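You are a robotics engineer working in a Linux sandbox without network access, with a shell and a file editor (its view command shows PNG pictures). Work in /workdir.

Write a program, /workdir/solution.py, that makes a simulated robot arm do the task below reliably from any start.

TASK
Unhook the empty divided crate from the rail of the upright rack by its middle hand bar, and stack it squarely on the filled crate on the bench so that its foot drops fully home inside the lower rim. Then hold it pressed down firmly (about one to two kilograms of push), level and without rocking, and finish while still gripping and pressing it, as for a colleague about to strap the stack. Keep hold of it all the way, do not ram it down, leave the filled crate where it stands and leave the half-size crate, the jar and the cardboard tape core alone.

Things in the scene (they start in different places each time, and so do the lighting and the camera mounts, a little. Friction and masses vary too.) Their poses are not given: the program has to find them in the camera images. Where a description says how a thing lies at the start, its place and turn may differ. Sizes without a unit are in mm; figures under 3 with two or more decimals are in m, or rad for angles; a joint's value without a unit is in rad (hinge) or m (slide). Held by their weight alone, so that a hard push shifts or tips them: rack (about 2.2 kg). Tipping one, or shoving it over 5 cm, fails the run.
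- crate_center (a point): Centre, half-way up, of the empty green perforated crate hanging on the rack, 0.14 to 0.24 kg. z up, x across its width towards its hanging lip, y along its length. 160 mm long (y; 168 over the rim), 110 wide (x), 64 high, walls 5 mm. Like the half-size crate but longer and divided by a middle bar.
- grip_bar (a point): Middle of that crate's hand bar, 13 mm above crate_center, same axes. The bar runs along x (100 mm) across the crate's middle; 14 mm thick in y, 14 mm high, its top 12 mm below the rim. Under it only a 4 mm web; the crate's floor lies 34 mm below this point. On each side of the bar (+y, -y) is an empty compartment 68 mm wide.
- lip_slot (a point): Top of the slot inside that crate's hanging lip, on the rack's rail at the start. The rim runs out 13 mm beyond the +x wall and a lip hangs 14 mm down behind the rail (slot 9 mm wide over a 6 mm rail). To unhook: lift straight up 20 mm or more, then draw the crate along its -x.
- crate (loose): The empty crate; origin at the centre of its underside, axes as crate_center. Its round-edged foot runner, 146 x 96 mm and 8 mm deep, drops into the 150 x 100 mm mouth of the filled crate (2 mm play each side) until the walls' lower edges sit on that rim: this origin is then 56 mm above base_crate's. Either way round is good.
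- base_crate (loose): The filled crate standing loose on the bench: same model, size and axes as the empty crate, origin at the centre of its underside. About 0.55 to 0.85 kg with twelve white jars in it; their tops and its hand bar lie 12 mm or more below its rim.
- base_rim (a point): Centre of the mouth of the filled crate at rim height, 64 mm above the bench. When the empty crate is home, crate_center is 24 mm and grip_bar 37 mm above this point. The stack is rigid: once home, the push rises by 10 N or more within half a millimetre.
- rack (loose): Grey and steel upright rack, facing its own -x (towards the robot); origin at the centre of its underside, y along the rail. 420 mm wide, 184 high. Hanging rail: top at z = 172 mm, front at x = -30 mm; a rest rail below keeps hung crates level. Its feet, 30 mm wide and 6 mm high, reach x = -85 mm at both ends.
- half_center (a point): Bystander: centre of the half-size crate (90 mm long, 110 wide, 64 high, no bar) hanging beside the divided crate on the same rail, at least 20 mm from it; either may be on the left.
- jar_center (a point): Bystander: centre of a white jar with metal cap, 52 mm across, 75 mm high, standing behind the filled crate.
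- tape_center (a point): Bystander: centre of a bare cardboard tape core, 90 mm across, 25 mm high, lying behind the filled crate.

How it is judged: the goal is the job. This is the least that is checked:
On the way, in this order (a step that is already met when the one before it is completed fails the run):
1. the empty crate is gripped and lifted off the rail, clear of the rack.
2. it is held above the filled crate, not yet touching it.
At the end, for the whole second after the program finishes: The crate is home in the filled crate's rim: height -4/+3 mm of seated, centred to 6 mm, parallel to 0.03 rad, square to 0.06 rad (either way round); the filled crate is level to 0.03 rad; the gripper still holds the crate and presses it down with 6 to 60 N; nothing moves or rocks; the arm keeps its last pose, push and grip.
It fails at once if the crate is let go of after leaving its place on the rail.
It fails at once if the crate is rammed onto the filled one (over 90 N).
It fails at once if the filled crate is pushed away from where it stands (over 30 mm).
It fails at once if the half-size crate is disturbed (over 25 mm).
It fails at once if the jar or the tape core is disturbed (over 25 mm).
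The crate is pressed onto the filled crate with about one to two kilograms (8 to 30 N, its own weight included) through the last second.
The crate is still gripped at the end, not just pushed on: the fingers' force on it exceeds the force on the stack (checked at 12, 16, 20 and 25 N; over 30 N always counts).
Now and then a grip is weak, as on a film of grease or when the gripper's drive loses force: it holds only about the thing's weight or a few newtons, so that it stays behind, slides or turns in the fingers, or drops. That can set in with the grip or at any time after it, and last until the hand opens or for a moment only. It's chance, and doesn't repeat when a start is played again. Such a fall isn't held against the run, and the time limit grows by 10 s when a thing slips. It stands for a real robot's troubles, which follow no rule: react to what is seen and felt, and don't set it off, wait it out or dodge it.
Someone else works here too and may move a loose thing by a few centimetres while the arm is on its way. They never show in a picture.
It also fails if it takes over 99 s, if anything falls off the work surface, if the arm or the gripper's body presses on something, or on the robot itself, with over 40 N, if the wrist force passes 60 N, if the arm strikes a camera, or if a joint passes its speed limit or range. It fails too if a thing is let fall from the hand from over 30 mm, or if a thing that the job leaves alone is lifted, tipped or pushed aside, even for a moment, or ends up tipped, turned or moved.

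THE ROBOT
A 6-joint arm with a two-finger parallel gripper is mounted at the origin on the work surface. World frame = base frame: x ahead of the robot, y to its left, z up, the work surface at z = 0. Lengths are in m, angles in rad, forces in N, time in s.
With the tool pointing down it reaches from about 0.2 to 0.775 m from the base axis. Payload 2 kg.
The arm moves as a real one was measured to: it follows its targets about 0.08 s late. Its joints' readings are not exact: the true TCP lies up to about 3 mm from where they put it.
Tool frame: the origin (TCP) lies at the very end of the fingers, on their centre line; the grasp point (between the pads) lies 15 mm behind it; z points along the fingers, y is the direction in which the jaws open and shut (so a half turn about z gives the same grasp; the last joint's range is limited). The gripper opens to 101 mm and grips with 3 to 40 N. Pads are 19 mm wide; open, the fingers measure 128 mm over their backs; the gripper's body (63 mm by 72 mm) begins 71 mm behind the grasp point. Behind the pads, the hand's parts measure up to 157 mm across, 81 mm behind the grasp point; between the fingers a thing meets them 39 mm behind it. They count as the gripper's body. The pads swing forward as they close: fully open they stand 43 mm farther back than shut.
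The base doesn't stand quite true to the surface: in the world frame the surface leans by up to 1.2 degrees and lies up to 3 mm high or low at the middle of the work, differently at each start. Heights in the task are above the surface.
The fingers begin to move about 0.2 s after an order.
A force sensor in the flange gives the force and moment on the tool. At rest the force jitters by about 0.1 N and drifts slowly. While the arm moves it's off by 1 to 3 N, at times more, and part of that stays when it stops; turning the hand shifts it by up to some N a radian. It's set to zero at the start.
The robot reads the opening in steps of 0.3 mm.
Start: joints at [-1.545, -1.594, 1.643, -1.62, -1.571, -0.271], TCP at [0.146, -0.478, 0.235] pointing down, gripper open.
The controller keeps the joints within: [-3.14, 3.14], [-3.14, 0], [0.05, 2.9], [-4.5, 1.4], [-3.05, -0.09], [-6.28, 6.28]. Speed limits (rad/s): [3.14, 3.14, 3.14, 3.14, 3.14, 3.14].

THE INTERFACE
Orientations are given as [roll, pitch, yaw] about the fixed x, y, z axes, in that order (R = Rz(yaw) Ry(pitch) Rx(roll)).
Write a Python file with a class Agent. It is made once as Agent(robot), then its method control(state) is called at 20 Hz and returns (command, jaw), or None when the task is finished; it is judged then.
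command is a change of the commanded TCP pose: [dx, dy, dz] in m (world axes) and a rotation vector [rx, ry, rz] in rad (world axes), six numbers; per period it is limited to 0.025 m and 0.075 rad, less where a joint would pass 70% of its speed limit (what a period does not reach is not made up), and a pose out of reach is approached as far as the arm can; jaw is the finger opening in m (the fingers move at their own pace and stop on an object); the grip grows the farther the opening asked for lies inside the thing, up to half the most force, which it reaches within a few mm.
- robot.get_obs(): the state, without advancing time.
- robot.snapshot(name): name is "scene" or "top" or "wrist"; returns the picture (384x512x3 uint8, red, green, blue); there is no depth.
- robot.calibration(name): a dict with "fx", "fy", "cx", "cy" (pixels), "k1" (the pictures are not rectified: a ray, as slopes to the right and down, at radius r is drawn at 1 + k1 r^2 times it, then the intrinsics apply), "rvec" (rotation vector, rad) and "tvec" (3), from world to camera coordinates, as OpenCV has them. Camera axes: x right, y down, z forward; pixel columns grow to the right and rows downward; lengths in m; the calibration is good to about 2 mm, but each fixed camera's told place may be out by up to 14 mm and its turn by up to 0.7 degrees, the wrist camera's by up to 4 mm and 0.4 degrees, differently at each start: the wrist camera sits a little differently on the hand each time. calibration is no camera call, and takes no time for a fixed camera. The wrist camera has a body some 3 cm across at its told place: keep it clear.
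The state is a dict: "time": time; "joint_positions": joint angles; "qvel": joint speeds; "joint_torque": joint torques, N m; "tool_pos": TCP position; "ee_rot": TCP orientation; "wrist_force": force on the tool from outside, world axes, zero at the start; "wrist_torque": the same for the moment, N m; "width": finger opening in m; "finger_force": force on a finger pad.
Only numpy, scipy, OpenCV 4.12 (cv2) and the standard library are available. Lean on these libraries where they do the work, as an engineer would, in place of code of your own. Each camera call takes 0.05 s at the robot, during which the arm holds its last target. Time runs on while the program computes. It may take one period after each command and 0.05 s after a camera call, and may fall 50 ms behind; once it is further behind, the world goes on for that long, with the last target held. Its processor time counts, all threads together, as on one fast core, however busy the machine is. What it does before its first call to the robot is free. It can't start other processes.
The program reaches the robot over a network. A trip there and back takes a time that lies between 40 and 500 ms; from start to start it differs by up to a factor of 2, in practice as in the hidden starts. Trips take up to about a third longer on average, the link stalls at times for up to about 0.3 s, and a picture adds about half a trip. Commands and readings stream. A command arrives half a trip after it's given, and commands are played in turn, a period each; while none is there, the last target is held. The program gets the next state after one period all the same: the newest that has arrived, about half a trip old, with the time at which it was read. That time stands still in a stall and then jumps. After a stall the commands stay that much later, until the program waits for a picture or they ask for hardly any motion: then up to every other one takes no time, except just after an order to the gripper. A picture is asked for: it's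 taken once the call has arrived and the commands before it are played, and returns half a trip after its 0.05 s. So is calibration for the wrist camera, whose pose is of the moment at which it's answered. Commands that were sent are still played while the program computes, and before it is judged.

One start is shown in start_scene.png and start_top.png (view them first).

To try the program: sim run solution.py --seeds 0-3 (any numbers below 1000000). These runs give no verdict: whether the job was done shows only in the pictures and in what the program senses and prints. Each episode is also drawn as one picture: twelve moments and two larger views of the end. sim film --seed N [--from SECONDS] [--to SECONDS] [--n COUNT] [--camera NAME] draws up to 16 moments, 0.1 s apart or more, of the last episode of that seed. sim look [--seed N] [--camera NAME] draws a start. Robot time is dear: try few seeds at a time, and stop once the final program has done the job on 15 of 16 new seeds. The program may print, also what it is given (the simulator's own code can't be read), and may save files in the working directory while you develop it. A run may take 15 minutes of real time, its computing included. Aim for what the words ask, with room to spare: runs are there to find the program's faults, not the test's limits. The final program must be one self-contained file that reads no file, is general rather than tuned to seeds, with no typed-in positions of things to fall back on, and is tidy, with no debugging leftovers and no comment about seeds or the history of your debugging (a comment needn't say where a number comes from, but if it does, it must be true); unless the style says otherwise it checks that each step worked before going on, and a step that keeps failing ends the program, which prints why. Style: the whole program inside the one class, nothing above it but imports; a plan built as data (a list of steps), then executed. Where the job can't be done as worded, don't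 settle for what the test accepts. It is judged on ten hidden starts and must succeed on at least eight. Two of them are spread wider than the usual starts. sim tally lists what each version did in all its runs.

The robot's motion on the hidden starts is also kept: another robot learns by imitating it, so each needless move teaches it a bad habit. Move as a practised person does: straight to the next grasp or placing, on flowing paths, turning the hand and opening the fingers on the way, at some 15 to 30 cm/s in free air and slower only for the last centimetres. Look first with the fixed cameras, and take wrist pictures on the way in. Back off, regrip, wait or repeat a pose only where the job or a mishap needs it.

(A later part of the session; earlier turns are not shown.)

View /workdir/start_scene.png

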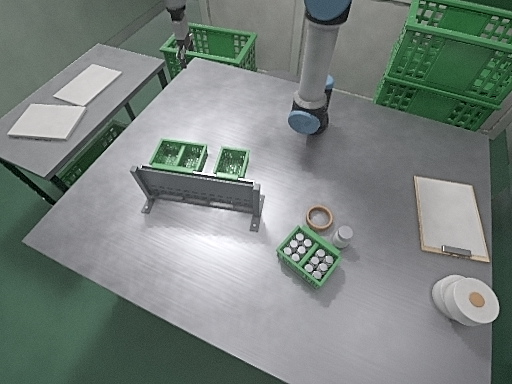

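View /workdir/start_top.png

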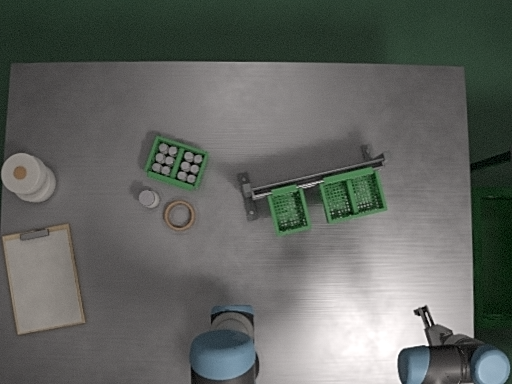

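```bash
cd /workdir; cat > solution.py <<'E'
import itertools

import cv2
import numpy as np
from scipy.optimize import least_squares
from scipy.signal import convolve
from scipy.spatial.transform import Rotation


class Agent:
    """Unhooks the empty crate, stacks it on the filled one and holds it pressed down.

    Poses are 4x4 matrices. A crate's frame has its origin at the centre of its rim,
    z up, x towards its hanging lip.
    """

    PERIOD = 0.05

    # The crate, and the heights of its rim above the bench.
    HEIGHT = 0.064
    FOOT = 0.008
    STACK_PITCH = 0.056
    BAR_DEPTH = 0.019
    BAR_WIDTH = 0.014
    RIM_HANGING = 0.180
    RIM_STANDING = 0.064

    # The hand.
    PAD_SETBACK = 0.015
    JAW_OPEN = 0.040
    JAW_SHUT = 0.0

    # Motion.
    FAST = 0.27
    TURN_RATE = 1.0
    CARRY_HEIGHT = 0.250
    EASY_REACH = 0.72

    # The push on the stack, the crate's weight included.
    PUSH = 14.0
    STIFFNESS = 25000.0

    TRIES = 4

    class Fault(Exception):
        """A step's check did not pass; the plan says where to go on for each kind."""

        def __init__(self, kind, why):
            super().__init__(why)
            self.kind = kind

    # ------------------------------------------------------------------ the plan

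    def __init__(self, robot):
        cv2.setNumThreads(1)
        self.robot = robot
        self.edge_points, self.edge_normals = self.rim_edges()
        self.plan = [
            dict(name="survey", do=self.survey, on={"unseen": "survey"}),
            dict(name="view crate", do=self.view_crate, on={"unseen": "survey"}),
            dict(name="grip", do=self.grip, on={"missed": "view crate"}),
            dict(name="carry", do=self.carry, on={"lost": "view crate"}),
            dict(name="view stack", do=self.view_stack, on={"unseen": "view stack", "lost": "view crate"}),
            dict(name="seat", do=self.seat, on={"blocked": "view stack", "lost": "view crate"}),
            dict(name="press", do=self.press, on={}),
        ]
        self.state = robot.get_obs()
        self.target = self.tool()
        self.jaw = self.state["width"]
        self.hand_eye = None
        self.delay = 0.5
        self.run = self.execute()

    def control(self, state):
        self.state = state
        return next(self.run, None)

    def execute(self):
        names = [step["name"] for step in self.plan]
        faults = dict.fromkeys(names, 0)
        index = 0
        while index < len(self.plan):
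            step = self.plan[index]
            try:
                yield from step["do"]()
                index += 1
            except self.Fault as fault:
                faults[step["name"]] += 1
                if fault.kind not in step["on"] or faults[step["name"]] >= self.TRIES:
                    print(f"Giving up at '{step['name']}': {fault}")
                    return
                print(f"'{step['name']}' at {self.state['time']:.1f} s: {fault}")
                index = names.index(step["on"][fault.kind])
        print("The crate is home and pressed down.")

    # ------------------------------------------------------------------ the steps

    def survey(self):
        green, camera = self.look("top")
        if self.hand_eye is None:
            before = self.robot.get_obs()["time"]
            self.wrist_camera = self.camera(self.robot.calibration("wrist"))
            self.state = self.robot.get_obs()
            self.delay = self.state["time"] - before + 0.15
            self.hand_eye = self.wrist_camera["view"] @ self.tool()
        bench = np.array([0.52, 0.0]), np.array([0.40, 0.66])
        score, self.crate = self.match(green, camera, self.RIM_HANGING, False, *bench, 0.004)
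        base_score, self.base = self.match(green, camera, self.RIM_STANDING, True, *bench, 0.004)
        if min(score, base_score) < 0.3:
            yield from self.rest(0.2)
            raise self.Fault("unseen", "the top camera does not show both crates")
        if self.crate[:2, 0] @ self.crate[:2, 3] < 0:
            self.crate = self.crate @ self.pose(yaw=np.pi)

    def view_crate(self):
        self.jaw = self.JAW_OPEN
        view = self.crate @ self.pose((-0.03, 0, 0.06), roll=np.pi)
        yield from self.glide([(view, self.FAST)])
        green, camera = self.look("wrist")
        found = self.locate(green, camera, self.crate, False, self.hand_mask(camera))
        if found is None:
            raise self.Fault("unseen", "the wrist camera does not show the empty crate")
        self.base[:2, 3] += np.clip(found[:2, 3] - self.crate[:2, 3], -0.02, 0.02)
        self.crate = found

    def grip(self):
        grasp = self.crate @ self.pose((0, 0, -self.BAR_DEPTH - self.PAD_SETBACK), roll=np.pi)
        yield from self.glide([(self.raised(grasp, 0.05), 0.15), (grasp, 0.07)])
        self.jaw = self.JAW_SHUT
        for _ in range(50):
            yield from self.rest(self.PERIOD)
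            if self.state["finger_force"] > 15:
                break
        if abs(self.state["width"] - self.BAR_WIDTH) > 0.003:
            raise self.Fault("missed", "the fingers are not on the bar")
        self.in_hand = np.linalg.inv(grasp) @ self.crate

    def carry(self):
        self.base = min((self.base, self.base @ self.pose(yaw=np.pi)), key=self.effort)
        lifted = self.raised(self.target, 0.034)
        clear = lifted @ self.pose((-0.035, 0, 0))
        clear[2, 3] = self.CARRY_HEIGHT
        yield from self.glide([(lifted, 0.07), (clear, 0.17), (self.stack_view(self.base), self.FAST)], self.check_hold)

    def view_stack(self):
        green, camera = self.look("wrist")
        hand = self.hand_mask(camera)
        share, held = self.fit(green, camera, self.tool() @ self.in_hand, hand, 0.0)
        if share < 0.3:
            raise self.Fault("lost", "the crate is not seen in the hand")
        self.in_hand = np.linalg.inv(self.tool()) @ held
        hidden = hand | self.shadow(camera, held, (-0.059, 0.068), (-0.084, 0.084), (-self.HEIGHT, 0))
        found = self.locate(green, camera, self.base, True, hidden)
        if found is None:
            yield from self.rest(0.2)
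            raise self.Fault("unseen", "the wrist camera does not show the filled crate")
        self.base = found if found[:3, 0] @ held[:3, 0] > 0 else found @ self.pose(yaw=np.pi)

    def seat(self):
        self.home = self.base @ self.pose((0, 0, self.STACK_PITCH)) @ np.linalg.inv(self.in_hand)
        over = self.raised(self.home, self.target[2, 3] - self.home[2, 3] - 0.015)
        self.tare = yield from self.rest(0.1)
        yield from self.glide([(over, 0.2), (self.raised(self.home, 0.03), 0.2),
                               (self.raised(self.home, self.FOOT + 0.003), 0.06),
                               (self.raised(self.home, 0.002), 0.012)], self.check_hold)

    def press(self):
        for _ in range(120):
            if self.state["wrist_force"][2] - self.tare[2] > 5:
                break
            yield self.send(self.raised(self.target, -0.001 / self.delay * self.PERIOD))
        for _ in range(8):
            yield from self.rest(self.delay)
            push = (yield from self.rest(0.2))[2] - self.tare[2]
            if abs(push - self.PUSH) < 2:
                break
            yield self.send(self.raised(self.target, (push - self.PUSH) / self.STIFFNESS))
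        yield from self.rest(1.0)

    def stack_view(self, base):
        """Tool pose from which the wrist camera sees the filled crate past the held one."""
        yaw = np.arctan2(base[1, 0], base[0, 0])
        return self.pose((*base[:2, 3], self.CARRY_HEIGHT), yaw=yaw) @ self.pose((-0.085, 0, 0), roll=np.pi)

    def effort(self, base):
        """How awkward it is to come to the filled crate this way round."""
        view = self.stack_view(base)
        turn = Rotation.from_matrix(view[:3, :3] @ self.target[:3, :3].T).magnitude()
        return turn + 60 * max(0.0, np.hypot(*view[:2, 3]) - self.EASY_REACH)

    def check_hold(self):
        if self.state["width"] < self.BAR_WIDTH / 2:
            raise self.Fault("lost", "the crate has slipped out of the fingers")

    # ------------------------------------------------------------------ motion

    @staticmethod
    def pose(position=(0, 0, 0), roll=0.0, pitch=0.0, yaw=0.0):
        result = np.eye(4)
        result[:3, :3] = Rotation.from_euler("xyz", [roll, pitch, yaw]).as_matrix()
        result[:3, 3] = position
        return result

    @staticmethod
    def moved(pose, change):
        """The pose shifted and turned about its own origin, by six numbers in world axes."""
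        result = pose.copy()
        result[:3, 3] += change[:3]
        result[:3, :3] = cv2.Rodrigues(np.asarray(change[3:], float))[0] @ pose[:3, :3]
        return result

    @staticmethod
    def change(start, end):
        turn = Rotation.from_matrix(end[:3, :3] @ start[:3, :3].T).as_rotvec()
        return np.r_[end[:3, 3] - start[:3, 3], turn]

    def raised(self, pose, height):
        return self.moved(pose, (0, 0, height, 0, 0, 0))

    def tool(self):
        return self.pose(self.state["tool_pos"], *self.state["ee_rot"])

    def send(self, target):
        command = self.change(self.target, target)
        self.target = target
        return command, self.jaw

    def rest(self, seconds):
        """Holds the target; returns the mean wrist force meanwhile."""
        forces = []
        for _ in range(max(1, round(seconds / self.PERIOD))):
            yield self.send(self.target)
            forces.append(self.state["wrist_force"])
        return np.mean(forces, axis=0)

    def glide(self, legs, check=None):
        """Follows (pose, speed) legs in one motion, with rounded corners and a soft start and stop."""
        start = self.target
        times, knots = [0.0], [np.zeros(6)]
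        for pose, speed in legs:
            knot = self.change(start, pose)
            leg = knot - knots[-1]
            times.append(times[-1] + max(np.linalg.norm(leg[:3]) / speed, np.linalg.norm(leg[3:]) / self.TURN_RATE, 1e-3))
            knots.append(knot)
        window = np.hanning(11)[1:-1]
        ticks = np.arange(2 - len(window), times[-1] / self.PERIOD + len(window)) * self.PERIOD
        path = np.column_stack([np.interp(ticks, times, column) for column in np.transpose(knots)])
        for point in convolve(path, window[:, None] / window.sum(), mode="valid"):
            yield self.send(self.moved(start, point))
            if check:
                check()

    # ------------------------------------------------------------------ vision

    def camera(self, calibration):
        view = self.moved(np.eye(4), np.r_[calibration["tvec"], calibration["rvec"]])
        return dict(calibration, view=view)

    def look(self, name):
        """A picture, as (how much greener than grey, the same from 0 to 1), and its camera."""
        if name == "wrist":
            picture = self.robot.snapshot(name)
            self.state = self.robot.get_obs()
            camera = dict(self.wrist_camera, view=self.hand_eye @ np.linalg.inv(self.tool()))
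        else:
            picture = self.robot.snapshot(name)
            camera = self.camera(self.robot.calibration(name))
        picture = picture.astype(np.float32)
        if name == "top":
            middle = picture[100:280:4, 100:400:4].reshape(-1, 3) + 1
            self.white = np.median(middle / middle.mean(axis=1, keepdims=True), axis=0)
        picture /= self.white
        excess = picture[..., 1] - (picture[..., 0] + picture[..., 2]) / 2
        share = cv2.GaussianBlur(excess / (picture[..., 1] + 25), (0, 0), 0.7)
        return (excess, np.clip((share - 0.04) / 0.12, 0, 1)), camera

    @staticmethod
    def project(camera, pose, points):
        """Pixels of points given in the frame of a pose."""
        view = camera["view"] @ pose
        seen = points @ view[:3, :3].T + view[:3, 3]
        slopes = np.clip(seen[..., :2] / np.maximum(seen[..., 2:], 1e-3), -1.5, 1.5)
        slopes = slopes * (1 + camera["k1"] * (slopes ** 2).sum(axis=-1, keepdims=True))
        return slopes * (camera["fx"], camera["fy"]) + (camera["cx"], camera["cy"])

    @staticmethod
    def sample(image, pixels, outside=0.0):
        return cv2.remap(image, pixels.astype(np.float32), None, cv2.INTER_LINEAR, borderValue=outside)

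    def shadow(self, camera, pose, *extents):
        """Mask of the pixels that a box covers."""
        corners = self.project(camera, pose, np.array(list(itertools.product(*extents))))
        mask = np.zeros((384, 512), np.uint8)
        cv2.fillConvexPoly(mask, cv2.convexHull(corners.round().astype(np.int32)), 1)
        return cv2.dilate(mask, np.ones((5, 5), np.uint8))

    def hand_mask(self, camera):
        tool, half = self.tool(), self.state["width"] / 2
        mask = self.shadow(camera, tool, (-0.036, 0.036), (-0.038, 0.038), (-0.12, -0.080))
        for side in (-1, 1):
            mask |= self.shadow(camera, tool, (-0.011, 0.011), (side * half, side * (half + 0.015)), (-0.045, 0.0))
            mask |= self.shadow(camera, tool, (-0.016, 0.016), (side * 0.005, side * (half + 0.031)), (-0.09, -0.038))
        return mask

    def match(self, green, camera, height, filled, centre, reach, cell, hidden=None, yaws=None):
        """Rough pose of a level crate: a template slid over the picture as seen on its rim's plane."""
        x, y = np.meshgrid(*(np.arange(c - r, c + r, cell) for c, r in zip(centre, reach)), indexing="ij")
        pixels = self.project(camera, np.eye(4), np.dstack([x, y, np.full_like(x, height)]))
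        plane = self.sample(green[1] - 0.5 if hidden is None else (green[1] - 0.5) * (1 - hidden), pixels)
        n = int(0.12 / cell)
        a, b = np.mgrid[-n:n + 1, -n:n + 1] * cell
        best = -np.inf, None
        for yaw in np.radians(np.arange(-90, 90, 4)) if yaws is None else yaws:
            across, along = np.abs(a * np.cos(yaw) + b * np.sin(yaw)), np.abs(b * np.cos(yaw) - a * np.sin(yaw))
            beyond = np.maximum(across - 0.063, along - 0.084)
            rim = (beyond < 0) & ((beyond > -0.010) | (along < 0.007))
            around = (beyond > 0.004) & (beyond < 0.018)
            inside = (beyond < -0.018) & (along > 0.013)
            template = rim / rim.sum() - around / around.sum() + (-0.6 if filled else 0.6) * inside / inside.sum()
            scores = cv2.matchTemplate(plane, template.astype(np.float32), cv2.TM_CCORR)
            i, j = np.unravel_index(scores.argmax(), scores.shape)
            if scores[i, j] > best[0]:
                best = scores[i, j], self.pose((x[i + n, j + n], y[i + n, j + n], height), yaw=yaw)
        return best

    def locate(self, green, camera, guess, filled, hidden):
        """Exact pose of a crate near a guess, or None. Both ways round are tried."""
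        _, rough = self.match(green, camera, guess[2, 3], filled, guess[:2, 3], (0.21, 0.21), 0.003, hidden)
        share, found = max((self.fit(green, camera, rough @ self.pose(yaw=yaw) @ self.pose((-0.004, 0, 0)), hidden, 60.0)
                            for yaw in (0, np.pi)), key=lambda result: result[0])
        return found if share > 0.4 else None

    @staticmethod
    def rim_edges():
        """Points on the edges of the rim's top face, and the directions leading off it."""
        edges = [((-59, -80), (-59, 80), (-1, 0)), ((-50, -71), (-50, 71), (1, 0)), ((68, -67), (68, 67), (1, 0))]
        for s in (-1, 1):
            edges += [((-56, 84 * s), (52, 84 * s), (0, s)), ((-46, 75 * s), (46, 75 * s), (0, -s)),
                      ((50, 11 * s), (50, 67 * s), (-1, 0)), ((57, 70 * s), (66, 70 * s), (0, s)),
                      ((55, 77 * s), (55, 82 * s), (1, 0))]
        points, normals = [], []
        for start, end, normal in edges:
            count = int(np.hypot(*np.subtract(end, start)) / 2.5) + 1
            points += list(np.linspace((*start, 0), (*end, 0), count) / 1000)
            normals += [(*normal, 0.0)] * count
        return np.array(points), np.array(normals)

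    def fit(self, green, camera, pose, hidden, levelness, ranges=(9, 6, 4, 2.5, 2)):
        """Fits the rim's edges to the picture. Returns the share of them that agree, and the pose.

        levelness (pixels per radian) pulls the rim towards the horizontal.
        """
        points, normals = self.edge_points, self.edge_normals
        for reach in ranges:
            pixels = self.project(camera, pose, points)
            along = self.project(camera, pose, points + np.cross(normals, (0, 0, 1e-3))) - pixels
            along /= np.linalg.norm(along, axis=1, keepdims=True) + 1e-9
            across = along[:, ::-1] * (1, -1)
            outward = self.project(camera, pose, points + normals * 1e-3) - pixels
            across *= np.sign((across * outward).sum(axis=1, keepdims=True))
            offsets = np.arange(-reach - 1, reach + 1.1, 0.25)
            lines = pixels[:, None] + offsets[:, None] * across[:, None]
            profiles = np.mean([self.sample(green[0], lines + k * along[:, None]) for k in (-1, 0, 1)], axis=0)
            drops = cv2.GaussianBlur(profiles[:, :-8] - profiles[:, 8:], (5, 1), 1.5)
            peak = drops.argmax(axis=1)
            visible = self.sample(hidden, pixels[:, None], 1)[:, 0] == 0
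            used = visible & (drops.max(axis=1) > 6) & (peak > 0) & (peak < drops.shape[1] - 1)
            if used.sum() < 40:
                return 0.0, pose
            seen = (pixels + offsets[peak + 4, None] * across)[used]

            def misfit(change):
                trial = self.moved(pose, change)
                gaps = ((self.project(camera, trial, points[used]) - seen) * across[used]).sum(axis=1)
                return np.r_[gaps, np.tile(trial[:2, 2] * levelness / 5, 25)]

            result = least_squares(misfit, np.zeros(6), loss="cauchy", f_scale=reach / 4,
                                   x_scale=[1, 1, 1, 10, 10, 10], ftol=1e-3, max_nfev=10)
            pose = self.moved(pose, result.x)
        return (np.abs(result.fun[:used.sum()]) < 0.7).sum() / max(visible.sum(), 120), pose
E
cat > hook.py <<'E'


import pickle, time, os
Base = Agent
def _fmt(T): return np.round(np.r_[T[:3,3]*1000, Rotation.from_matrix(T[:3,:3]).as_euler('xyz',True)],2).tolist()
class Agent(Base):
    def __init__(s, robot):
        s.log=[]; s.pics=[]; s.fits=[]; s.step=''; s.tag='%d_%d'%(time.time()*10%1e7,os.getpid())
        outer=s
        class R:
            def __getattr__(q,n): return getattr(robot,n)
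            def snapshot(q,n):
                outer.raw=robot.snapshot(n); return outer.raw
        super().__init__(R())
        for st in s.plan: st['do']=s.wrap(st['name'],st['do'])
    def wrap(s,n,f):
        def g():
            s.step=n; t=s.state['time']
            yield from f()
            x={'survey':lambda:(_fmt(s.crate),_fmt(s.base),round(s.delay,2)),'view crate':lambda:_fmt(s.crate),'view stack':lambda:(_fmt(s.in_hand),_fmt(s.base)),'grip':lambda:(s.state['width'],round(s.state['finger_force'],1)),
               'press':lambda:('dz',round((s.state['tool_pos'][2]-s.home[2,3])*1000,2),'F',np.round(s.state['wrist_force']-s.tare,1).tolist(),'M',np.round(s.state['wrist_torque'],2).tolist(),s.state['width'],round(s.state['finger_force'],1))}.get(n,lambda:'')()
            print('  %s %.1f-%.1f'%(n,t,s.state['time']),x)
        return g
    def look(s,n):
        g,c=super().look(n); s.pics.append((n,s.raw,c,dict(s.state),s.step)); return g,c
    def fit(s,g,c,p,h,*a,**k):
        r=super().fit(g,c,p,h,*a,**k); s.fits.append((len(s.pics)-1,r[0],r[1],np.packbits(h),p)); return r
    def control(s,st):
        r=super().control(st); s.log.append((s.step,dict(st),s.target.copy(),s.jaw))
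        if r is None:
            print('  shares',[round(float(f[1]),2) for f in s.fits][:14],s.tag)
            s.step='end'; g,c=s.look('wrist'); q=s.robot.get_obs()
            if hasattr(s,'tare'): print('  end F',np.round(q['wrist_force']-s.tare,1))
            if hasattr(s,'in_hand'):
                sh,T=s.fit(g,c,s.tool()@s.in_hand,s.hand_mask(c),0.0); print('  end in hand',round(sh,2),_fmt(np.linalg.inv(s.tool())@T),'rel base',_fmt(np.linalg.inv(s.base)@T))
            s.look('scene')
            pickle.dump(dict(log=s.log,pics=s.pics,fits=s.fits,home=getattr(s,'home',None),white=s.white),open('d/r_%s.pkl'%s.tag,'wb'))
        return r
E
cat > go.sh <<'E'
cat solution.py hook.py $2 > dev.py; sim run dev.py --seeds $1
E
cat > show.py <<'E'
import sys,glob,pickle,numpy as np,cv2
from solution import Agent
np.set_printoptions(precision=2,suppress=True,linewidth=170)
f=glob.glob('d/r_%s*'%sys.argv[1])[0] if sys.argv[1]!='-' else sorted(glob.glob('d/r_*'))[-1]
D=pickle.load(open(f,'rb'));P,_=Agent.rim_edges()
O=[]
for k,(n,im,c,st,step) in enumerate(D['pics']):
    if n=='top' and k==0: continue
    o=cv2.resize(im[...,::-1],None,fx=2,fy=2,interpolation=cv2.INTER_CUBIC)
    F=[q for q in D['fits'] if q[0]==k]
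    for i,sh,T,h,p in F:
        h=cv2.resize(np.unpackbits(h).reshape(384,512),None,fx=2,fy=2)
        cv2.drawContours(o,cv2.findContours(h,1,1)[0],-1,(255,200,0))
        if sh>0.5:
          for u in Agent.project(c,T,P): cv2.circle(o,tuple((u*2+0.5).round().astype(int).tolist()),1,(0,0,255) if sh>0.65 else (255,0,255),-1)
    O.append(o)
O=O[-6:]
if len(O)%2:O.append(O[0]*0)
cv2.imwrite('m.png',np.vstack([np.hstack(O[i:i+2]) for i in range(0,len(O),2)]))
for step,st,T,j in D['log']:
    if step in sys.argv[2:]:
        h=D['home'][:3,3] if D['home'] is not None else np.zeros(3)
        print(step,'%.2f cmd %.2f'%(st['time'],(T[2,3]-h[2])*1e3),(st['tool_pos']-h)*1e3,st['wrist_force'],st['wrist_torque'],'w %.1f f %.1f'%(st['width']*1e3,st['finger_force']))
E
sh go.sh 2; python3 show.py - grip seat press
```

View /workdir/m.png

```text
seed 2: ran (19.68 s, 0.25 s of it while the program computed)
  peaks (forces smoothed over 0.04 s; joint_speed as a share of its limit): {'wrist_N': 10.77, 'joint_speed': 0.24}
  printed:
      survey 0.0-1.0 ([612.0, 220.0, 180.0, 0.0, 0.0, -38.0], [688.0, -152.0, 64.0, 0.0, 0.0, -46.0], 0.62)
      view crate 1.0-5.4 [591.47, 222.82, 180.65, 0.52, -0.04, -38.07]
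      grip 5.4-7.8 (0.013348, 18.1)
      carry 7.8-10.4 
      view stack 10.4-11.2 ([-0.26, 1.05, -34.21, 179.89, -0.28, 0.07], [668.4, -152.63, 63.86, 0.27, -0.55, -47.19])
      seat 11.2-13.9 
      press 13.9-16.6 ('dz', np.float64(1.41), 'F', [-4.3, 1.8, 12.4], 'M', [0.47, 1.48, -0.01], 0.013348, 19.1)
    The crate is home and pressed down.
      shares [0.66, 0.46, 0.71, 0.82, 0.59] 2139860_4848
      end F [-4.2  1.7 12.4]
      end in hand 0.54 [-0.23, 1.79, -33.76, -179.74, -0.43, 0.1] rel base [0.12, -0.7, 56.95, 0.39, 0.09, -0.03]
seed 2 drawn, picture: /workdir/pics/film_4_2.png
1 run
grip 4.62 cmd 154.21 [-126.03  317.16  153.94] [-0.48 -0.87  0.63] [ 0.   -0.01 -0.01] w 40.0 f 0.0
grip 5.52 cmd 153.59 [-80.93 390.56 154.33] [-0.09  0.21  0.35] [-0.01 -0.02  0.01] w 40.0 f 0.0
grip 5.57 cmd 152.04 [-80.93 390.56 154.34] [0.07 0.08 0.04] [0.01 0.   0.  ] w 40.0 f 0.0
grip 5.62 cmd 149.22 [-80.93 390.56 154.34] [-0.2   0.06  0.26] [ 0.    0.   -0.02] w 40.0 f 0.0
grip 5.67 cmd 144.99 [-80.93 390.56 154.34] [-0.1  -0.03  0.08] [-0.01 -0.01 -0.01] w 40.0 f 0.0
grip 5.72 cmd 139.49 [-80.93 390.56 154.33] [-0.2   0.14  0.14] [0.   0.01 0.  ] w 40.0 f 0.0
grip 5.77 cmd 133.12 [-80.93 390.56 154.34] [-0.14  0.01  0.3 ] [ 0.01 -0.01 -0.01] w 40.0 f 0.0
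grip 5.82 cmd 126.48 [-80.93 390.57 154.33] [-0.03  0.21  0.13] [-0.   -0.01  0.01] w 40.0 f 0.0
grip 5.87 cmd 120.14 [-80.93 390.56 154.34] [-0.15  0.17  0.18] [-0.01  0.   -0.  ] w 40.0 f 0.0
grip 5.92 cmd 114.42 [-80.93 390.57 154.33] [-0.13  0.22  0.22] [ 0.01 -0.01 -0.01] w 40.0 f 0.0
grip 5.97 cmd 109.39 [-80.93 390.57 154.33] [-0.15  0.02  0.16] [ 0.01 -0.01 -0.  ] w 40.0 f 0.0
grip 6.02 cmd 105.02 [-80.92 390.54 154.3 ] [-0.19  0.22  0.17] [-0.01  0.01  0.02] w 40.0 f 0.0
grip 6.07 cmd 101.14 [-80.86 390.42 154.08] [-0.25  0.39  0.55] [ 0.01  0.01 -0.01] w 40.0 f 0.0
grip 6.12 cmd 97.53 [-80.78 390.19 153.36] [-0.22  0.57  0.52] [ 0.03  0.02 -0.  ] w 40.0 f 0.0
grip 6.17 cmd 94.02 [-80.63 389.63 151.7 ] [0.09 0.68 0.95] [ 0.02 -0.   -0.01] w 40.0 f 0.0
grip 6.22 cmd 90.52 [-80.36 388.63 148.9 ] [0.47 0.62 0.93] [0.02 0.02 0.01] w 40.0 f 0.0
grip 6.27 cmd 87.02 [-80.01 387.15 144.74] [ 0.21 -0.45  0.7 ] [ 0.02 -0.   -0.01] w 40.0 f 0.0
grip 6.32 cmd 83.52 [-79.61 385.25 139.35] [0.18 0.94 0.85] [0.   0.02 0.01] w 40.0 f 0.0
grip 6.37 cmd 80.02 [-79.18 383.08 133.12] [-0.01  2.04  0.41] [-0. -0.  0.] w 40.0 f 0.0
grip 6.42 cmd 76.52 [-78.77 380.89 126.63] [-0.04  0.75 -0.06] [-0.04  0.01 -0.02] w 40.0 f 0.0
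grip 6.47 cmd 73.06 [-78.41 378.91 120.35] [0.33 1.25 0.35] [-0.04 -0.01 -0.02] w 40.0 f 0.0
grip 6.52 cmd 69.76 [-78.12 377.34 114.62] [ 0.17 -0.05  0.08] [-0.07  0.   -0.01] w 40.0 f 0.0
grip 6.57 cmd 66.83 [-77.9  376.23 109.56] [ 0.77  0.72 -0.41] [-0.06  0.01 -0.  ] w 40.0 f 0.0
grip 6.62 cmd 64.45 [-77.76 375.57 105.13] [-0.19 -0.18 -0.43] [-0.06 -0.01  0.01] w 40.0 f 0.0
grip 6.67 cmd 62.75 [-77.68 375.25 101.2 ] [-0.28  0.01 -0.41] [-0.04  0.01  0.01] w 40.0 f 0.0
grip 6.72 cmd 61.70 [-77.64 375.14  97.55] [ 1.13  1.1  -0.74] [-0.02  0.    0.  ] w 40.0 f 0.0
grip 6.77 cmd 61.19 [-77.61 375.12  94.03] [1.31 0.9  0.04] [-0.02  0.   -0.  ] w 40.0 f 0.0
grip 6.82 cmd 61.02 [-77.6  375.13  90.53] [1.21 1.11 1.  ] [-0.02  0.01 -0.01] w 40.0 f 0.0
grip 6.87 cmd 60.99 [-77.6  375.13  87.03] [0.49 0.86 1.11] [-0.04  0.01 -0.02] w 40.0 f 0.0
grip 6.92 cmd 60.99 [-77.6  375.14  83.53] [0.13 0.45 0.98] [ 0.    0.02 -0.  ] w 40.0 f 0.0
grip 6.97 cmd 60.99 [-77.6  375.14  80.04] [0.33 0.4  0.51] [-0.03  0.01 -0.02] w 40.0 f 0.0
grip 7.02 cmd 60.99 [-77.6  375.14  76.55] [0.49 0.34 0.59] [-0.01  0.02  0.01] w 40.0 f 0.0
grip 7.07 cmd 60.99 [-77.61 375.14  73.11] [-0.04  0.55  0.1 ] [-0.02  0.01 -0.01] w 40.0 f 0.0
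grip 7.12 cmd 60.99 [-77.63 375.13  69.86] [0.76 0.87 0.55] [-0.04  0.   -0.01] w 40.0 f 0.0
grip 7.17 cmd 60.99 [-77.65 375.13  66.97] [0.47 0.65 0.43] [-0.04  0.01 -0.  ] w 40.0 f 0.0
grip 7.22 cmd 60.99 [-77.68 375.13  64.61] [0.02 0.88 0.18] [-0.03  0.   -0.01] w 40.0 f 0.0
grip 7.27 cmd 60.99 [-77.64 375.13  62.96] [-0.15  0.44  0.75] [-0.02 -0.   -0.02] w 40.0 f 0.0
grip 7.32 cmd 60.99 [-77.68 375.13  61.82] [-0.69  0.37 -0.03] [-0.02  0.02 -0.01] w 40.0 f 0.0
grip 7.37 cmd 60.99 [-77.68 375.13  61.25] [-0.1   1.12  0.22] [-0.01  0.   -0.01] w 40.0 f 0.0
grip 7.42 cmd 60.99 [-77.66 375.13  61.02] [0.39 0.95 0.05] [-0.02 -0.    0.  ] w 40.0 f 0.0
grip 7.47 cmd 60.99 [-77.64 375.13  60.97] [0.09 1.04 0.34] [-0.01  0.01 -0.02] w 40.0 f 0.0
grip 7.52 cmd 60.99 [-77.62 375.14  60.97] [0.13 0.98 0.12] [-0.02  0.02 -0.01] w 40.0 f 0.0
grip 7.57 cmd 60.99 [-77.61 375.14  60.98] [-0.02  1.06  0.37] [-0.03 -0.    0.01] w 40.0 f 0.0
grip 7.62 cmd 60.99 [-77.61 375.14  60.99] [0.19 0.84 0.1 ] [-0.03  0.02  0.01] w 38.1 f 0.0
grip 7.67 cmd 60.99 [-77.61 375.14  60.99] [0.08 1.07 0.23] [-0.02  0.   -0.01] w 31.8 f 0.0
grip 7.72 cmd 60.99 [-77.62 375.14  60.99] [0.24 1.1  0.01] [-0.02  0.    0.01] w 25.6 f 0.0
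grip 7.77 cmd 60.99 [-77.61 375.14  60.99] [0.2  1.   0.07] [-0.    0.01 -0.  ] w 19.0 f 0.0
seat 10.42 cmd 164.34 [-72.43 154.05 164.15] [-0.44  0.58 -1.78] [0. 0. 0.] w 13.3 f 17.5
seat 11.32 cmd 164.34 [-60.43  64.09 164.1 ] [ 0.34  0.44 -2.17] [0.03 0.01 0.01] w 13.3 f 17.5
seat 11.38 cmd 164.31 [-60.42  64.09 164.11] [ 0.36  0.51 -2.26] [0.01 0.   0.02] w 13.3 f 17.5
seat 11.43 cmd 164.16 [-60.43  64.09 164.1 ] [ 0.2   0.38 -2.19] [ 0.03 -0.    0.01] w 13.3 f 17.5
seat 11.47 cmd 163.79 [-60.43  64.09 164.1 ] [ 0.19  0.14 -2.13] [ 0.01  0.01 -0.  ] w 13.3 f 17.5
seat 11.53 cmd 163.12 [-60.43  64.09 164.1 ] [ 0.37  0.55 -2.23] [0.   0.01 0.01] w 13.3 f 17.5
seat 11.57 cmd 162.11 [-60.43  64.09 164.1 ] [ 0.54  0.27 -2.14] [0.02 0.01 0.02] w 13.3 f 17.5
seat 11.62 cmd 160.80 [-60.42  64.09 164.11] [ 0.76  0.58 -2.26] [ 0.02  0.02 -0.01] w 13.3 f 17.5
seat 11.68 cmd 159.27 [-60.43  64.1  164.1 ] [ 0.16  0.29 -2.  ] [ 0.01 -0.02 -0.01] w 13.3 f 17.5
seat 11.72 cmd 157.62 [-60.42  64.09 164.11] [ 0.51  0.29 -2.  ] [0.02 0.   0.01] w 13.3 f 17.5
seat 11.78 cmd 155.93 [-60.42  64.09 164.11] [ 0.35  0.66 -2.15] [ 0.01 -0.02 -0.02] w 13.3 f 17.5
seat 11.82 cmd 154.05 [-60.43  64.09 164.1 ] [ 0.33  0.38 -2.14] [ 0.01 -0.02 -0.01] w 13.3 f 17.5
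seat 11.88 cmd 151.55 [-60.43  64.09 164.1 ] [ 0.59  0.53 -2.1 ] [ 0.02  0.01 -0.01] w 13.3 f 17.5
seat 11.93 cmd 147.94 [-60.39  64.06 164.11] [ 0.38  0.38 -2.03] [ 0.03 -0.   -0.01] w 13.3 f 17.5
seat 11.97 cmd 142.81 [-60.15  63.82 164.07] [ 0.56  0.82 -1.82] [0.04 0.03 0.01] w 13.3 f 17.5
seat 12.03 cmd 136.03 [-59.4   63.06 163.93] [ 0.09  0.87 -2.32] [0.08 0.06 0.  ] w 13.3 f 17.5
seat 12.07 cmd 127.77 [-57.77  61.4  163.59] [-0.18  1.26 -2.49] [ 0.13  0.09 -0.01] w 13.3 f 17.5
seat 12.12 cmd 118.46 [-55.    58.51 162.94] [-0.23  1.52 -2.84] [ 0.14  0.1  -0.02] w 13.3 f 17.5
seat 12.18 cmd 108.61 [-50.96  54.27 162.05] [-0.14  1.77 -2.59] [0.14 0.1  0.  ] w 13.3 f 17.5
seat 12.22 cmd 98.61 [-45.79  48.79 160.79] [ 0.88  0.44 -1.92] [0.1  0.07 0.  ] w 13.3 f 17.5
seat 12.28 cmd 88.61 [-39.77  42.4  159.27] [ 0.36 -0.07 -1.37] [0.06 0.05 0.01] w 13.3 f 17.5
seat 12.32 cmd 78.61 [-33.29  35.47 157.6 ] [ 0.03  0.82 -1.76] [ 0.05  0.05 -0.01] w 13.3 f 17.5
seat 12.38 cmd 68.63 [-26.65  28.38 155.8 ] [-0.31  0.84 -2.26] [ 0.03  0.02 -0.01] w 13.3 f 17.5
seat 12.43 cmd 58.83 [-20.16  21.45 153.75] [ 0.    1.48 -1.44] [-0.01  0.   -0.01] w 13.3 f 17.5
seat 12.47 cmd 49.57 [-14.17  15.05 151.06] [ 0.24 -0.53 -1.43] [-0.05 -0.04 -0.01] w 13.3 f 17.5
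seat 12.53 cmd 41.28 [ -9.07   9.58 147.27] [ 0.63 -0.89 -1.46] [-0.08 -0.06 -0.01] w 13.3 f 17.5
seat 12.57 cmd 34.28 [ -5.13   5.36 142.05] [ 1.06  0.14 -1.72] [-0.11 -0.07 -0.01] w 13.3 f 17.5
seat 12.62 cmd 28.65 [ -2.49   2.52 135.24] [ 0.16 -0.9  -0.25] [-0.1  -0.07 -0.  ] w 13.3 f 17.5
seat 12.68 cmd 24.25 [ -0.94   0.88 127.2 ] [ 0.1  -0.08 -0.55] [-0.06 -0.03 -0.01] w 13.3 f 17.5
seat 12.72 cmd 20.73 [ -0.26   0.17 118.  ] [ 1.92 -0.6  -0.68] [-0.02  0.   -0.01] w 13.3 f 17.5
seat 12.78 cmd 17.80 [ -0.05  -0.03 108.27] [ 1.13  1.57 -1.4 ] [ 0.    0.03 -0.02] w 13.3 f 17.5
seat 12.82 cmd 15.26 [-0.01 -0.03 98.34] [ 0.3   1.47 -1.07] [ 0.03  0.02 -0.01] w 13.3 f 17.5
seat 12.88 cmd 13.14 [-0.02 -0.01 88.36] [-0.15  2.06 -1.12] [ 0.03  0.04 -0.01] w 13.3 f 17.5
seat 12.93 cmd 11.49 [-0.03  0.02 78.38] [-0.43  0.58 -1.64] [ 0.02  0.05 -0.  ] w 13.3 f 17.5
seat 12.97 cmd 10.28 [-0.04  0.02 68.45] [ 0.25  0.17 -2.23] [ 0.02  0.04 -0.02] w 13.3 f 17.5
seat 13.03 cmd 9.40 [-0.08  0.05 58.73] [ 0.06  0.76 -1.3 ] [ 0.02  0.04 -0.01] w 13.3 f 17.5
seat 13.07 cmd 8.73 [-0.14  0.08 49.56] [ 0.44 -0.05 -1.81] [0.01 0.05 0.01] w 13.3 f 17.5
seat 13.12 cmd 8.12 [-0.21  0.1  41.32] [ 0.3   0.76 -1.67] [0.02 0.04 0.01] w 13.3 f 17.5
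seat 13.18 cmd 7.52 [-0.26  0.12 34.31] [ 0.19  0.31 -2.41] [ 0.02  0.05 -0.  ] w 13.3 f 17.5
seat 13.22 cmd 6.92 [-0.29  0.13 28.62] [ 0.21  0.48 -2.57] [0.02 0.06 0.01] w 13.3 f 17.5
seat 13.28 cmd 6.32 [-0.28  0.13 24.11] [ 0.57  1.52 -1.98] [ 0.03  0.05 -0.02] w 13.3 f 17.5
seat 13.32 cmd 5.72 [-0.26  0.12 20.52] [ 0.48  0.63 -2.21] [ 0.03  0.04 -0.  ] w 13.3 f 17.5
seat 13.38 cmd 5.12 [-0.22  0.1  17.56] [ 0.64  0.12 -2.29] [ 0.02  0.04 -0.  ] w 13.3 f 17.5
seat 13.43 cmd 4.52 [-0.21  0.1  15.04] [-0.01 -0.01 -1.99] [0.01 0.04 0.  ] w 13.3 f 17.5
seat 13.47 cmd 3.93 [-0.2   0.09 12.95] [ 0.35  0.52 -2.05] [0.02 0.04 0.01] w 13.3 f 17.5
seat 13.53 cmd 3.37 [-0.18  0.08 11.33] [ 0.27  0.68 -1.8 ] [ 0.03  0.03 -0.  ] w 13.3 f 17.5
seat 13.57 cmd 2.89 [-0.2   0.09 10.05] [ 0.08  0.36 -2.25] [ 0.03  0.06 -0.01] w 13.3 f 17.5
seat 13.62 cmd 2.51 [-0.19  0.09  9.15] [ 0.57  0.39 -1.8 ] [ 0.02  0.05 -0.  ] w 13.3 f 17.5
seat 13.68 cmd 2.24 [-0.17  0.09  8.45] [ 0.93  0.52 -1.83] [ 0.01  0.06 -0.02] w 13.3 f 17.5
seat 13.72 cmd 2.09 [-0.16  0.07  7.83] [ 0.26  0.45 -2.28] [0.05 0.03 0.01] w 13.3 f 17.5
seat 13.78 cmd 2.02 [-0.15  0.07  7.24] [ 0.86  0.71 -1.83] [ 0.03  0.03 -0.01] w 13.3 f 17.5
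seat 13.82 cmd 2.00 [-0.14  0.07  6.65] [ 0.65 -0.13 -2.02] [0.03 0.03 0.01] w 13.3 f 17.5
seat 13.88 cmd 2.00 [-0.14  0.07  6.05] [ 0.41  0.43 -2.02] [0.02 0.05 0.01] w 13.3 f 17.5
press 13.93 cmd 1.92 [-0.14  0.06  5.45] [ 0.8   0.64 -1.88] [ 0.02  0.04 -0.01] w 13.3 f 17.5
press 13.97 cmd 1.84 [-0.14  0.06  4.86] [ 0.38  0.55 -2.03] [ 0.02  0.04 -0.01] w 13.3 f 17.5
press 14.03 cmd 1.76 [-0.14  0.07  4.25] [-0.03  0.37 -2.05] [0.02 0.05 0.  ] w 13.3 f 17.5
press 14.07 cmd 1.68 [-0.15  0.07  3.67] [ 0.39  0.42 -1.69] [ 0.03  0.04 -0.01] w 13.3 f 17.5
press 14.12 cmd 1.60 [-0.15  0.07  3.12] [ 0.37  0.43 -2.13] [0.03 0.04 0.  ] w 13.3 f 17.5
press 14.18 cmd 1.52 [-0.16  0.07  2.65] [ 0.69  0.53 -1.67] [0.03 0.05 0.01] w 13.3 f 17.5
press 14.22 cmd 1.44 [-0.16  0.07  2.26] [ 0.42  0.46 -1.81] [0.03 0.06 0.01] w 13.3 f 17.5
press 14.28 cmd 1.36 [-0.14  0.07  2.02] [ 0.52  0.45 -1.56] [ 0.02  0.03 -0.02] w 13.3 f 17.5
press 14.32 cmd 1.28 [-0.11  0.06  1.9 ] [ 0.66  0.96 -1.11] [0.05 0.03 0.  ] w 13.3 f 17.6
press 14.38 cmd 1.20 [-0.09  0.06  1.86] [ 0.56  0.57 -0.7 ] [0.03 0.06 0.01] w 13.3 f 17.6
press 14.43 cmd 1.12 [-0.09  0.06  1.85] [ 0.65  0.72 -0.73] [ 0.05  0.07 -0.01] w 13.3 f 17.6
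press 14.47 cmd 1.04 [-0.09  0.05  1.82] [ 0.63  0.66 -0.63] [ 0.05  0.09 -0.01] w 13.3 f 17.6
press 14.53 cmd 0.96 [-0.07  0.05  1.79] [ 0.45  0.88 -0.46] [ 0.04  0.09 -0.02] w 13.3 f 17.7
press 14.57 cmd 0.88 [-0.05  0.03  1.74] [0.59 0.62 0.15] [ 0.03  0.08 -0.  ] w 13.3 f 17.7
press 14.62 cmd 0.80 [-0.03  0.02  1.7 ] [0.55 0.69 0.54] [ 0.02  0.1  -0.01] w 13.3 f 17.8
press 14.68 cmd 0.72 [-0.02  0.01  1.66] [0.45 0.86 0.79] [ 0.04  0.15 -0.01] w 13.3 f 17.8
press 14.72 cmd 0.64 [-0.01  0.01  1.63] [0.25 0.67 1.81] [ 0.09  0.23 -0.  ] w 13.3 f 17.9
press 14.78 cmd 0.56 [ 0.01 -0.    1.61] [-0.2   0.84  2.52] [ 0.1   0.33 -0.01] w 13.3 f 18.0
press 14.82 cmd 0.56 [ 0.02 -0.01  1.59] [-0.57  0.84  2.92] [0.16 0.41 0.  ] w 13.3 f 18.1
press 14.88 cmd 0.56 [ 0.03 -0.01  1.57] [-0.76  1.1   3.54] [0.16 0.53 0.  ] w 13.3 f 18.2
press 14.93 cmd 0.56 [ 0.03 -0.03  1.55] [-1.18  1.16  4.16] [0.2  0.61 0.02] w 13.3 f 18.3
press 14.97 cmd 0.56 [ 0.04 -0.02  1.53] [-1.37  0.99  5.03] [ 0.22  0.72 -0.01] w 13.3 f 18.4
press 15.03 cmd 0.56 [ 0.06 -0.03  1.52] [-1.84  1.46  5.6 ] [0.27 0.82 0.01] w 13.3 f 18.5
press 15.07 cmd 0.56 [ 0.06 -0.04  1.5 ] [-2.12  1.6   6.45] [ 0.3   0.92 -0.02] w 13.3 f 18.6
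press 15.12 cmd 0.56 [ 0.07 -0.04  1.48] [-2.47  1.72  7.2 ] [ 0.33  1.01 -0.01] w 13.3 f 18.7
press 15.18 cmd 0.56 [ 0.08 -0.04  1.46] [-2.93  1.99  7.64] [0.37 1.12 0.  ] w 13.3 f 18.8
press 15.22 cmd 0.56 [ 0.08 -0.05  1.44] [-3.03  1.79  8.53] [ 0.4   1.23 -0.01] w 13.3 f 18.9
press 15.28 cmd 0.56 [ 0.09 -0.06  1.42] [-3.56  1.94  9.24] [ 0.44  1.33 -0.  ] w 13.3 f 19.0
press 15.32 cmd 0.56 [ 0.1  -0.06  1.41] [-3.76  2.28 10.26] [ 0.47  1.44 -0.02] w 13.3 f 19.1
press 15.38 cmd 0.56 [ 0.11 -0.06  1.41] [-3.99  2.28 10.16] [ 0.49  1.46 -0.  ] w 13.3 f 19.1
press 15.43 cmd 0.56 [ 0.11 -0.06  1.41] [-3.83  2.22 10.2 ] [ 0.48  1.49 -0.01] w 13.3 f 19.1
press 15.47 cmd 0.56 [ 0.11 -0.06  1.4 ] [-4.03  2.17 10.34] [ 0.48  1.49 -0.01] w 13.3 f 19.1
press 15.53 cmd 0.56 [ 0.11 -0.06  1.4 ] [-3.83  2.16 10.34] [ 0.47  1.47 -0.01] w 13.3 f 19.1
press 15.57 cmd 0.56 [ 0.11 -0.06  1.41] [-3.99  2.29 10.12] [ 0.47  1.47 -0.01] w 13.3 f 19.1
press 15.62 cmd 0.56 [ 0.11 -0.06  1.4 ] [-3.94  2.2  10.33] [ 0.48  1.48 -0.01] w 13.3 f 19.1
press 15.68 cmd 0.56 [ 0.1  -0.06  1.4 ] [-3.76  2.29 10.3 ] [ 0.48  1.47 -0.02] w 13.3 f 19.1
press 15.72 cmd 0.56 [ 0.11 -0.06  1.41] [-4.02  1.99 10.23] [ 0.47  1.47 -0.02] w 13.3 f 19.1
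press 15.78 cmd 0.56 [ 0.11 -0.06  1.41] [-3.76  2.22  9.99] [ 0.48  1.49 -0.02] w 13.3 f 19.1
press 15.82 cmd 0.56 [ 0.11 -0.06  1.41] [-3.74  2.22 10.34] [ 0.49  1.48 -0.01] w 13.3 f 19.1
press 15.88 cmd 0.56 [ 0.11 -0.06  1.4 ] [-4.21  2.18 10.13] [ 0.47  1.5  -0.02] w 13.3 f 19.1
press 15.93 cmd 0.56 [ 0.11 -0.06  1.41] [-3.91  1.86 10.35] [ 0.47  1.45 -0.02] w 13.3 f 19.1
press 15.97 cmd 0.56 [ 0.11 -0.06  1.41] [-4.    2.2  10.03] [ 0.47  1.49 -0.  ] w 13.3 f 19.1
press 16.02 cmd 0.56 [ 0.11 -0.06  1.4 ] [-4.06  2.07 10.3 ] [ 0.48  1.48 -0.01] w 13.3 f 19.1
press 16.07 cmd 0.56 [ 0.11 -0.06  1.4 ] [-3.91  2.3  10.31] [ 0.48  1.48 -0.01] w 13.3 f 19.1
press 16.12 cmd 0.56 [ 0.11 -0.06  1.4 ] [-3.78  2.25 10.13] [ 0.46  1.47 -0.  ] w 13.3 f 19.1
press 16.18 cmd 0.56 [ 0.1  -0.06  1.41] [-3.99  2.29 10.26] [ 0.46  1.48 -0.  ] w 13.3 f 19.1
press 16.23 cmd 0.56 [ 0.11 -0.06  1.41] [-4.1   2.17 10.46] [0.48 1.47 0.01] w 13.3 f 19.1
press 16.27 cmd 0.56 [ 0.1  -0.06  1.41] [-4.08  1.87 10.25] [ 0.46  1.47 -0.01] w 13.3 f 19.1
press 16.32 cmd 0.56 [ 0.11 -0.06  1.4 ] [-3.68  2.23 10.29] [ 0.47  1.47 -0.02] w 13.3 f 19.1
press 16.38 cmd 0.56 [ 0.11 -0.06  1.4 ] [-3.74  2.07  9.75] [ 0.47  1.46 -0.  ] w 13.3 f 19.1
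press 16.43 cmd 0.56 [ 0.11 -0.06  1.4 ] [-3.68  2.28 10.41] [0.47 1.49 0.01] w 13.3 f 19.1
press 16.48 cmd 0.56 [ 0.11 -0.06  1.41] [-3.72  2.18 10.05] [ 0.48  1.48 -0.02] w 13.3 f 19.1
press 16.52 cmd 0.56 [ 0.11 -0.06  1.41] [-3.87  2.22 10.28] [ 0.47  1.49 -0.01] w 13.3 f 19.1
press 16.57 cmd 0.56 [ 0.11 -0.06  1.41] [-3.75  2.23 10.4 ] [ 0.47  1.46 -0.01] w 13.3 f 19.1
press 16.62 cmd 0.56 [ 0.1  -0.06  1.41] [-3.95  2.31 10.18] [ 0.47  1.48 -0.01] w 13.3 f 19.1
```

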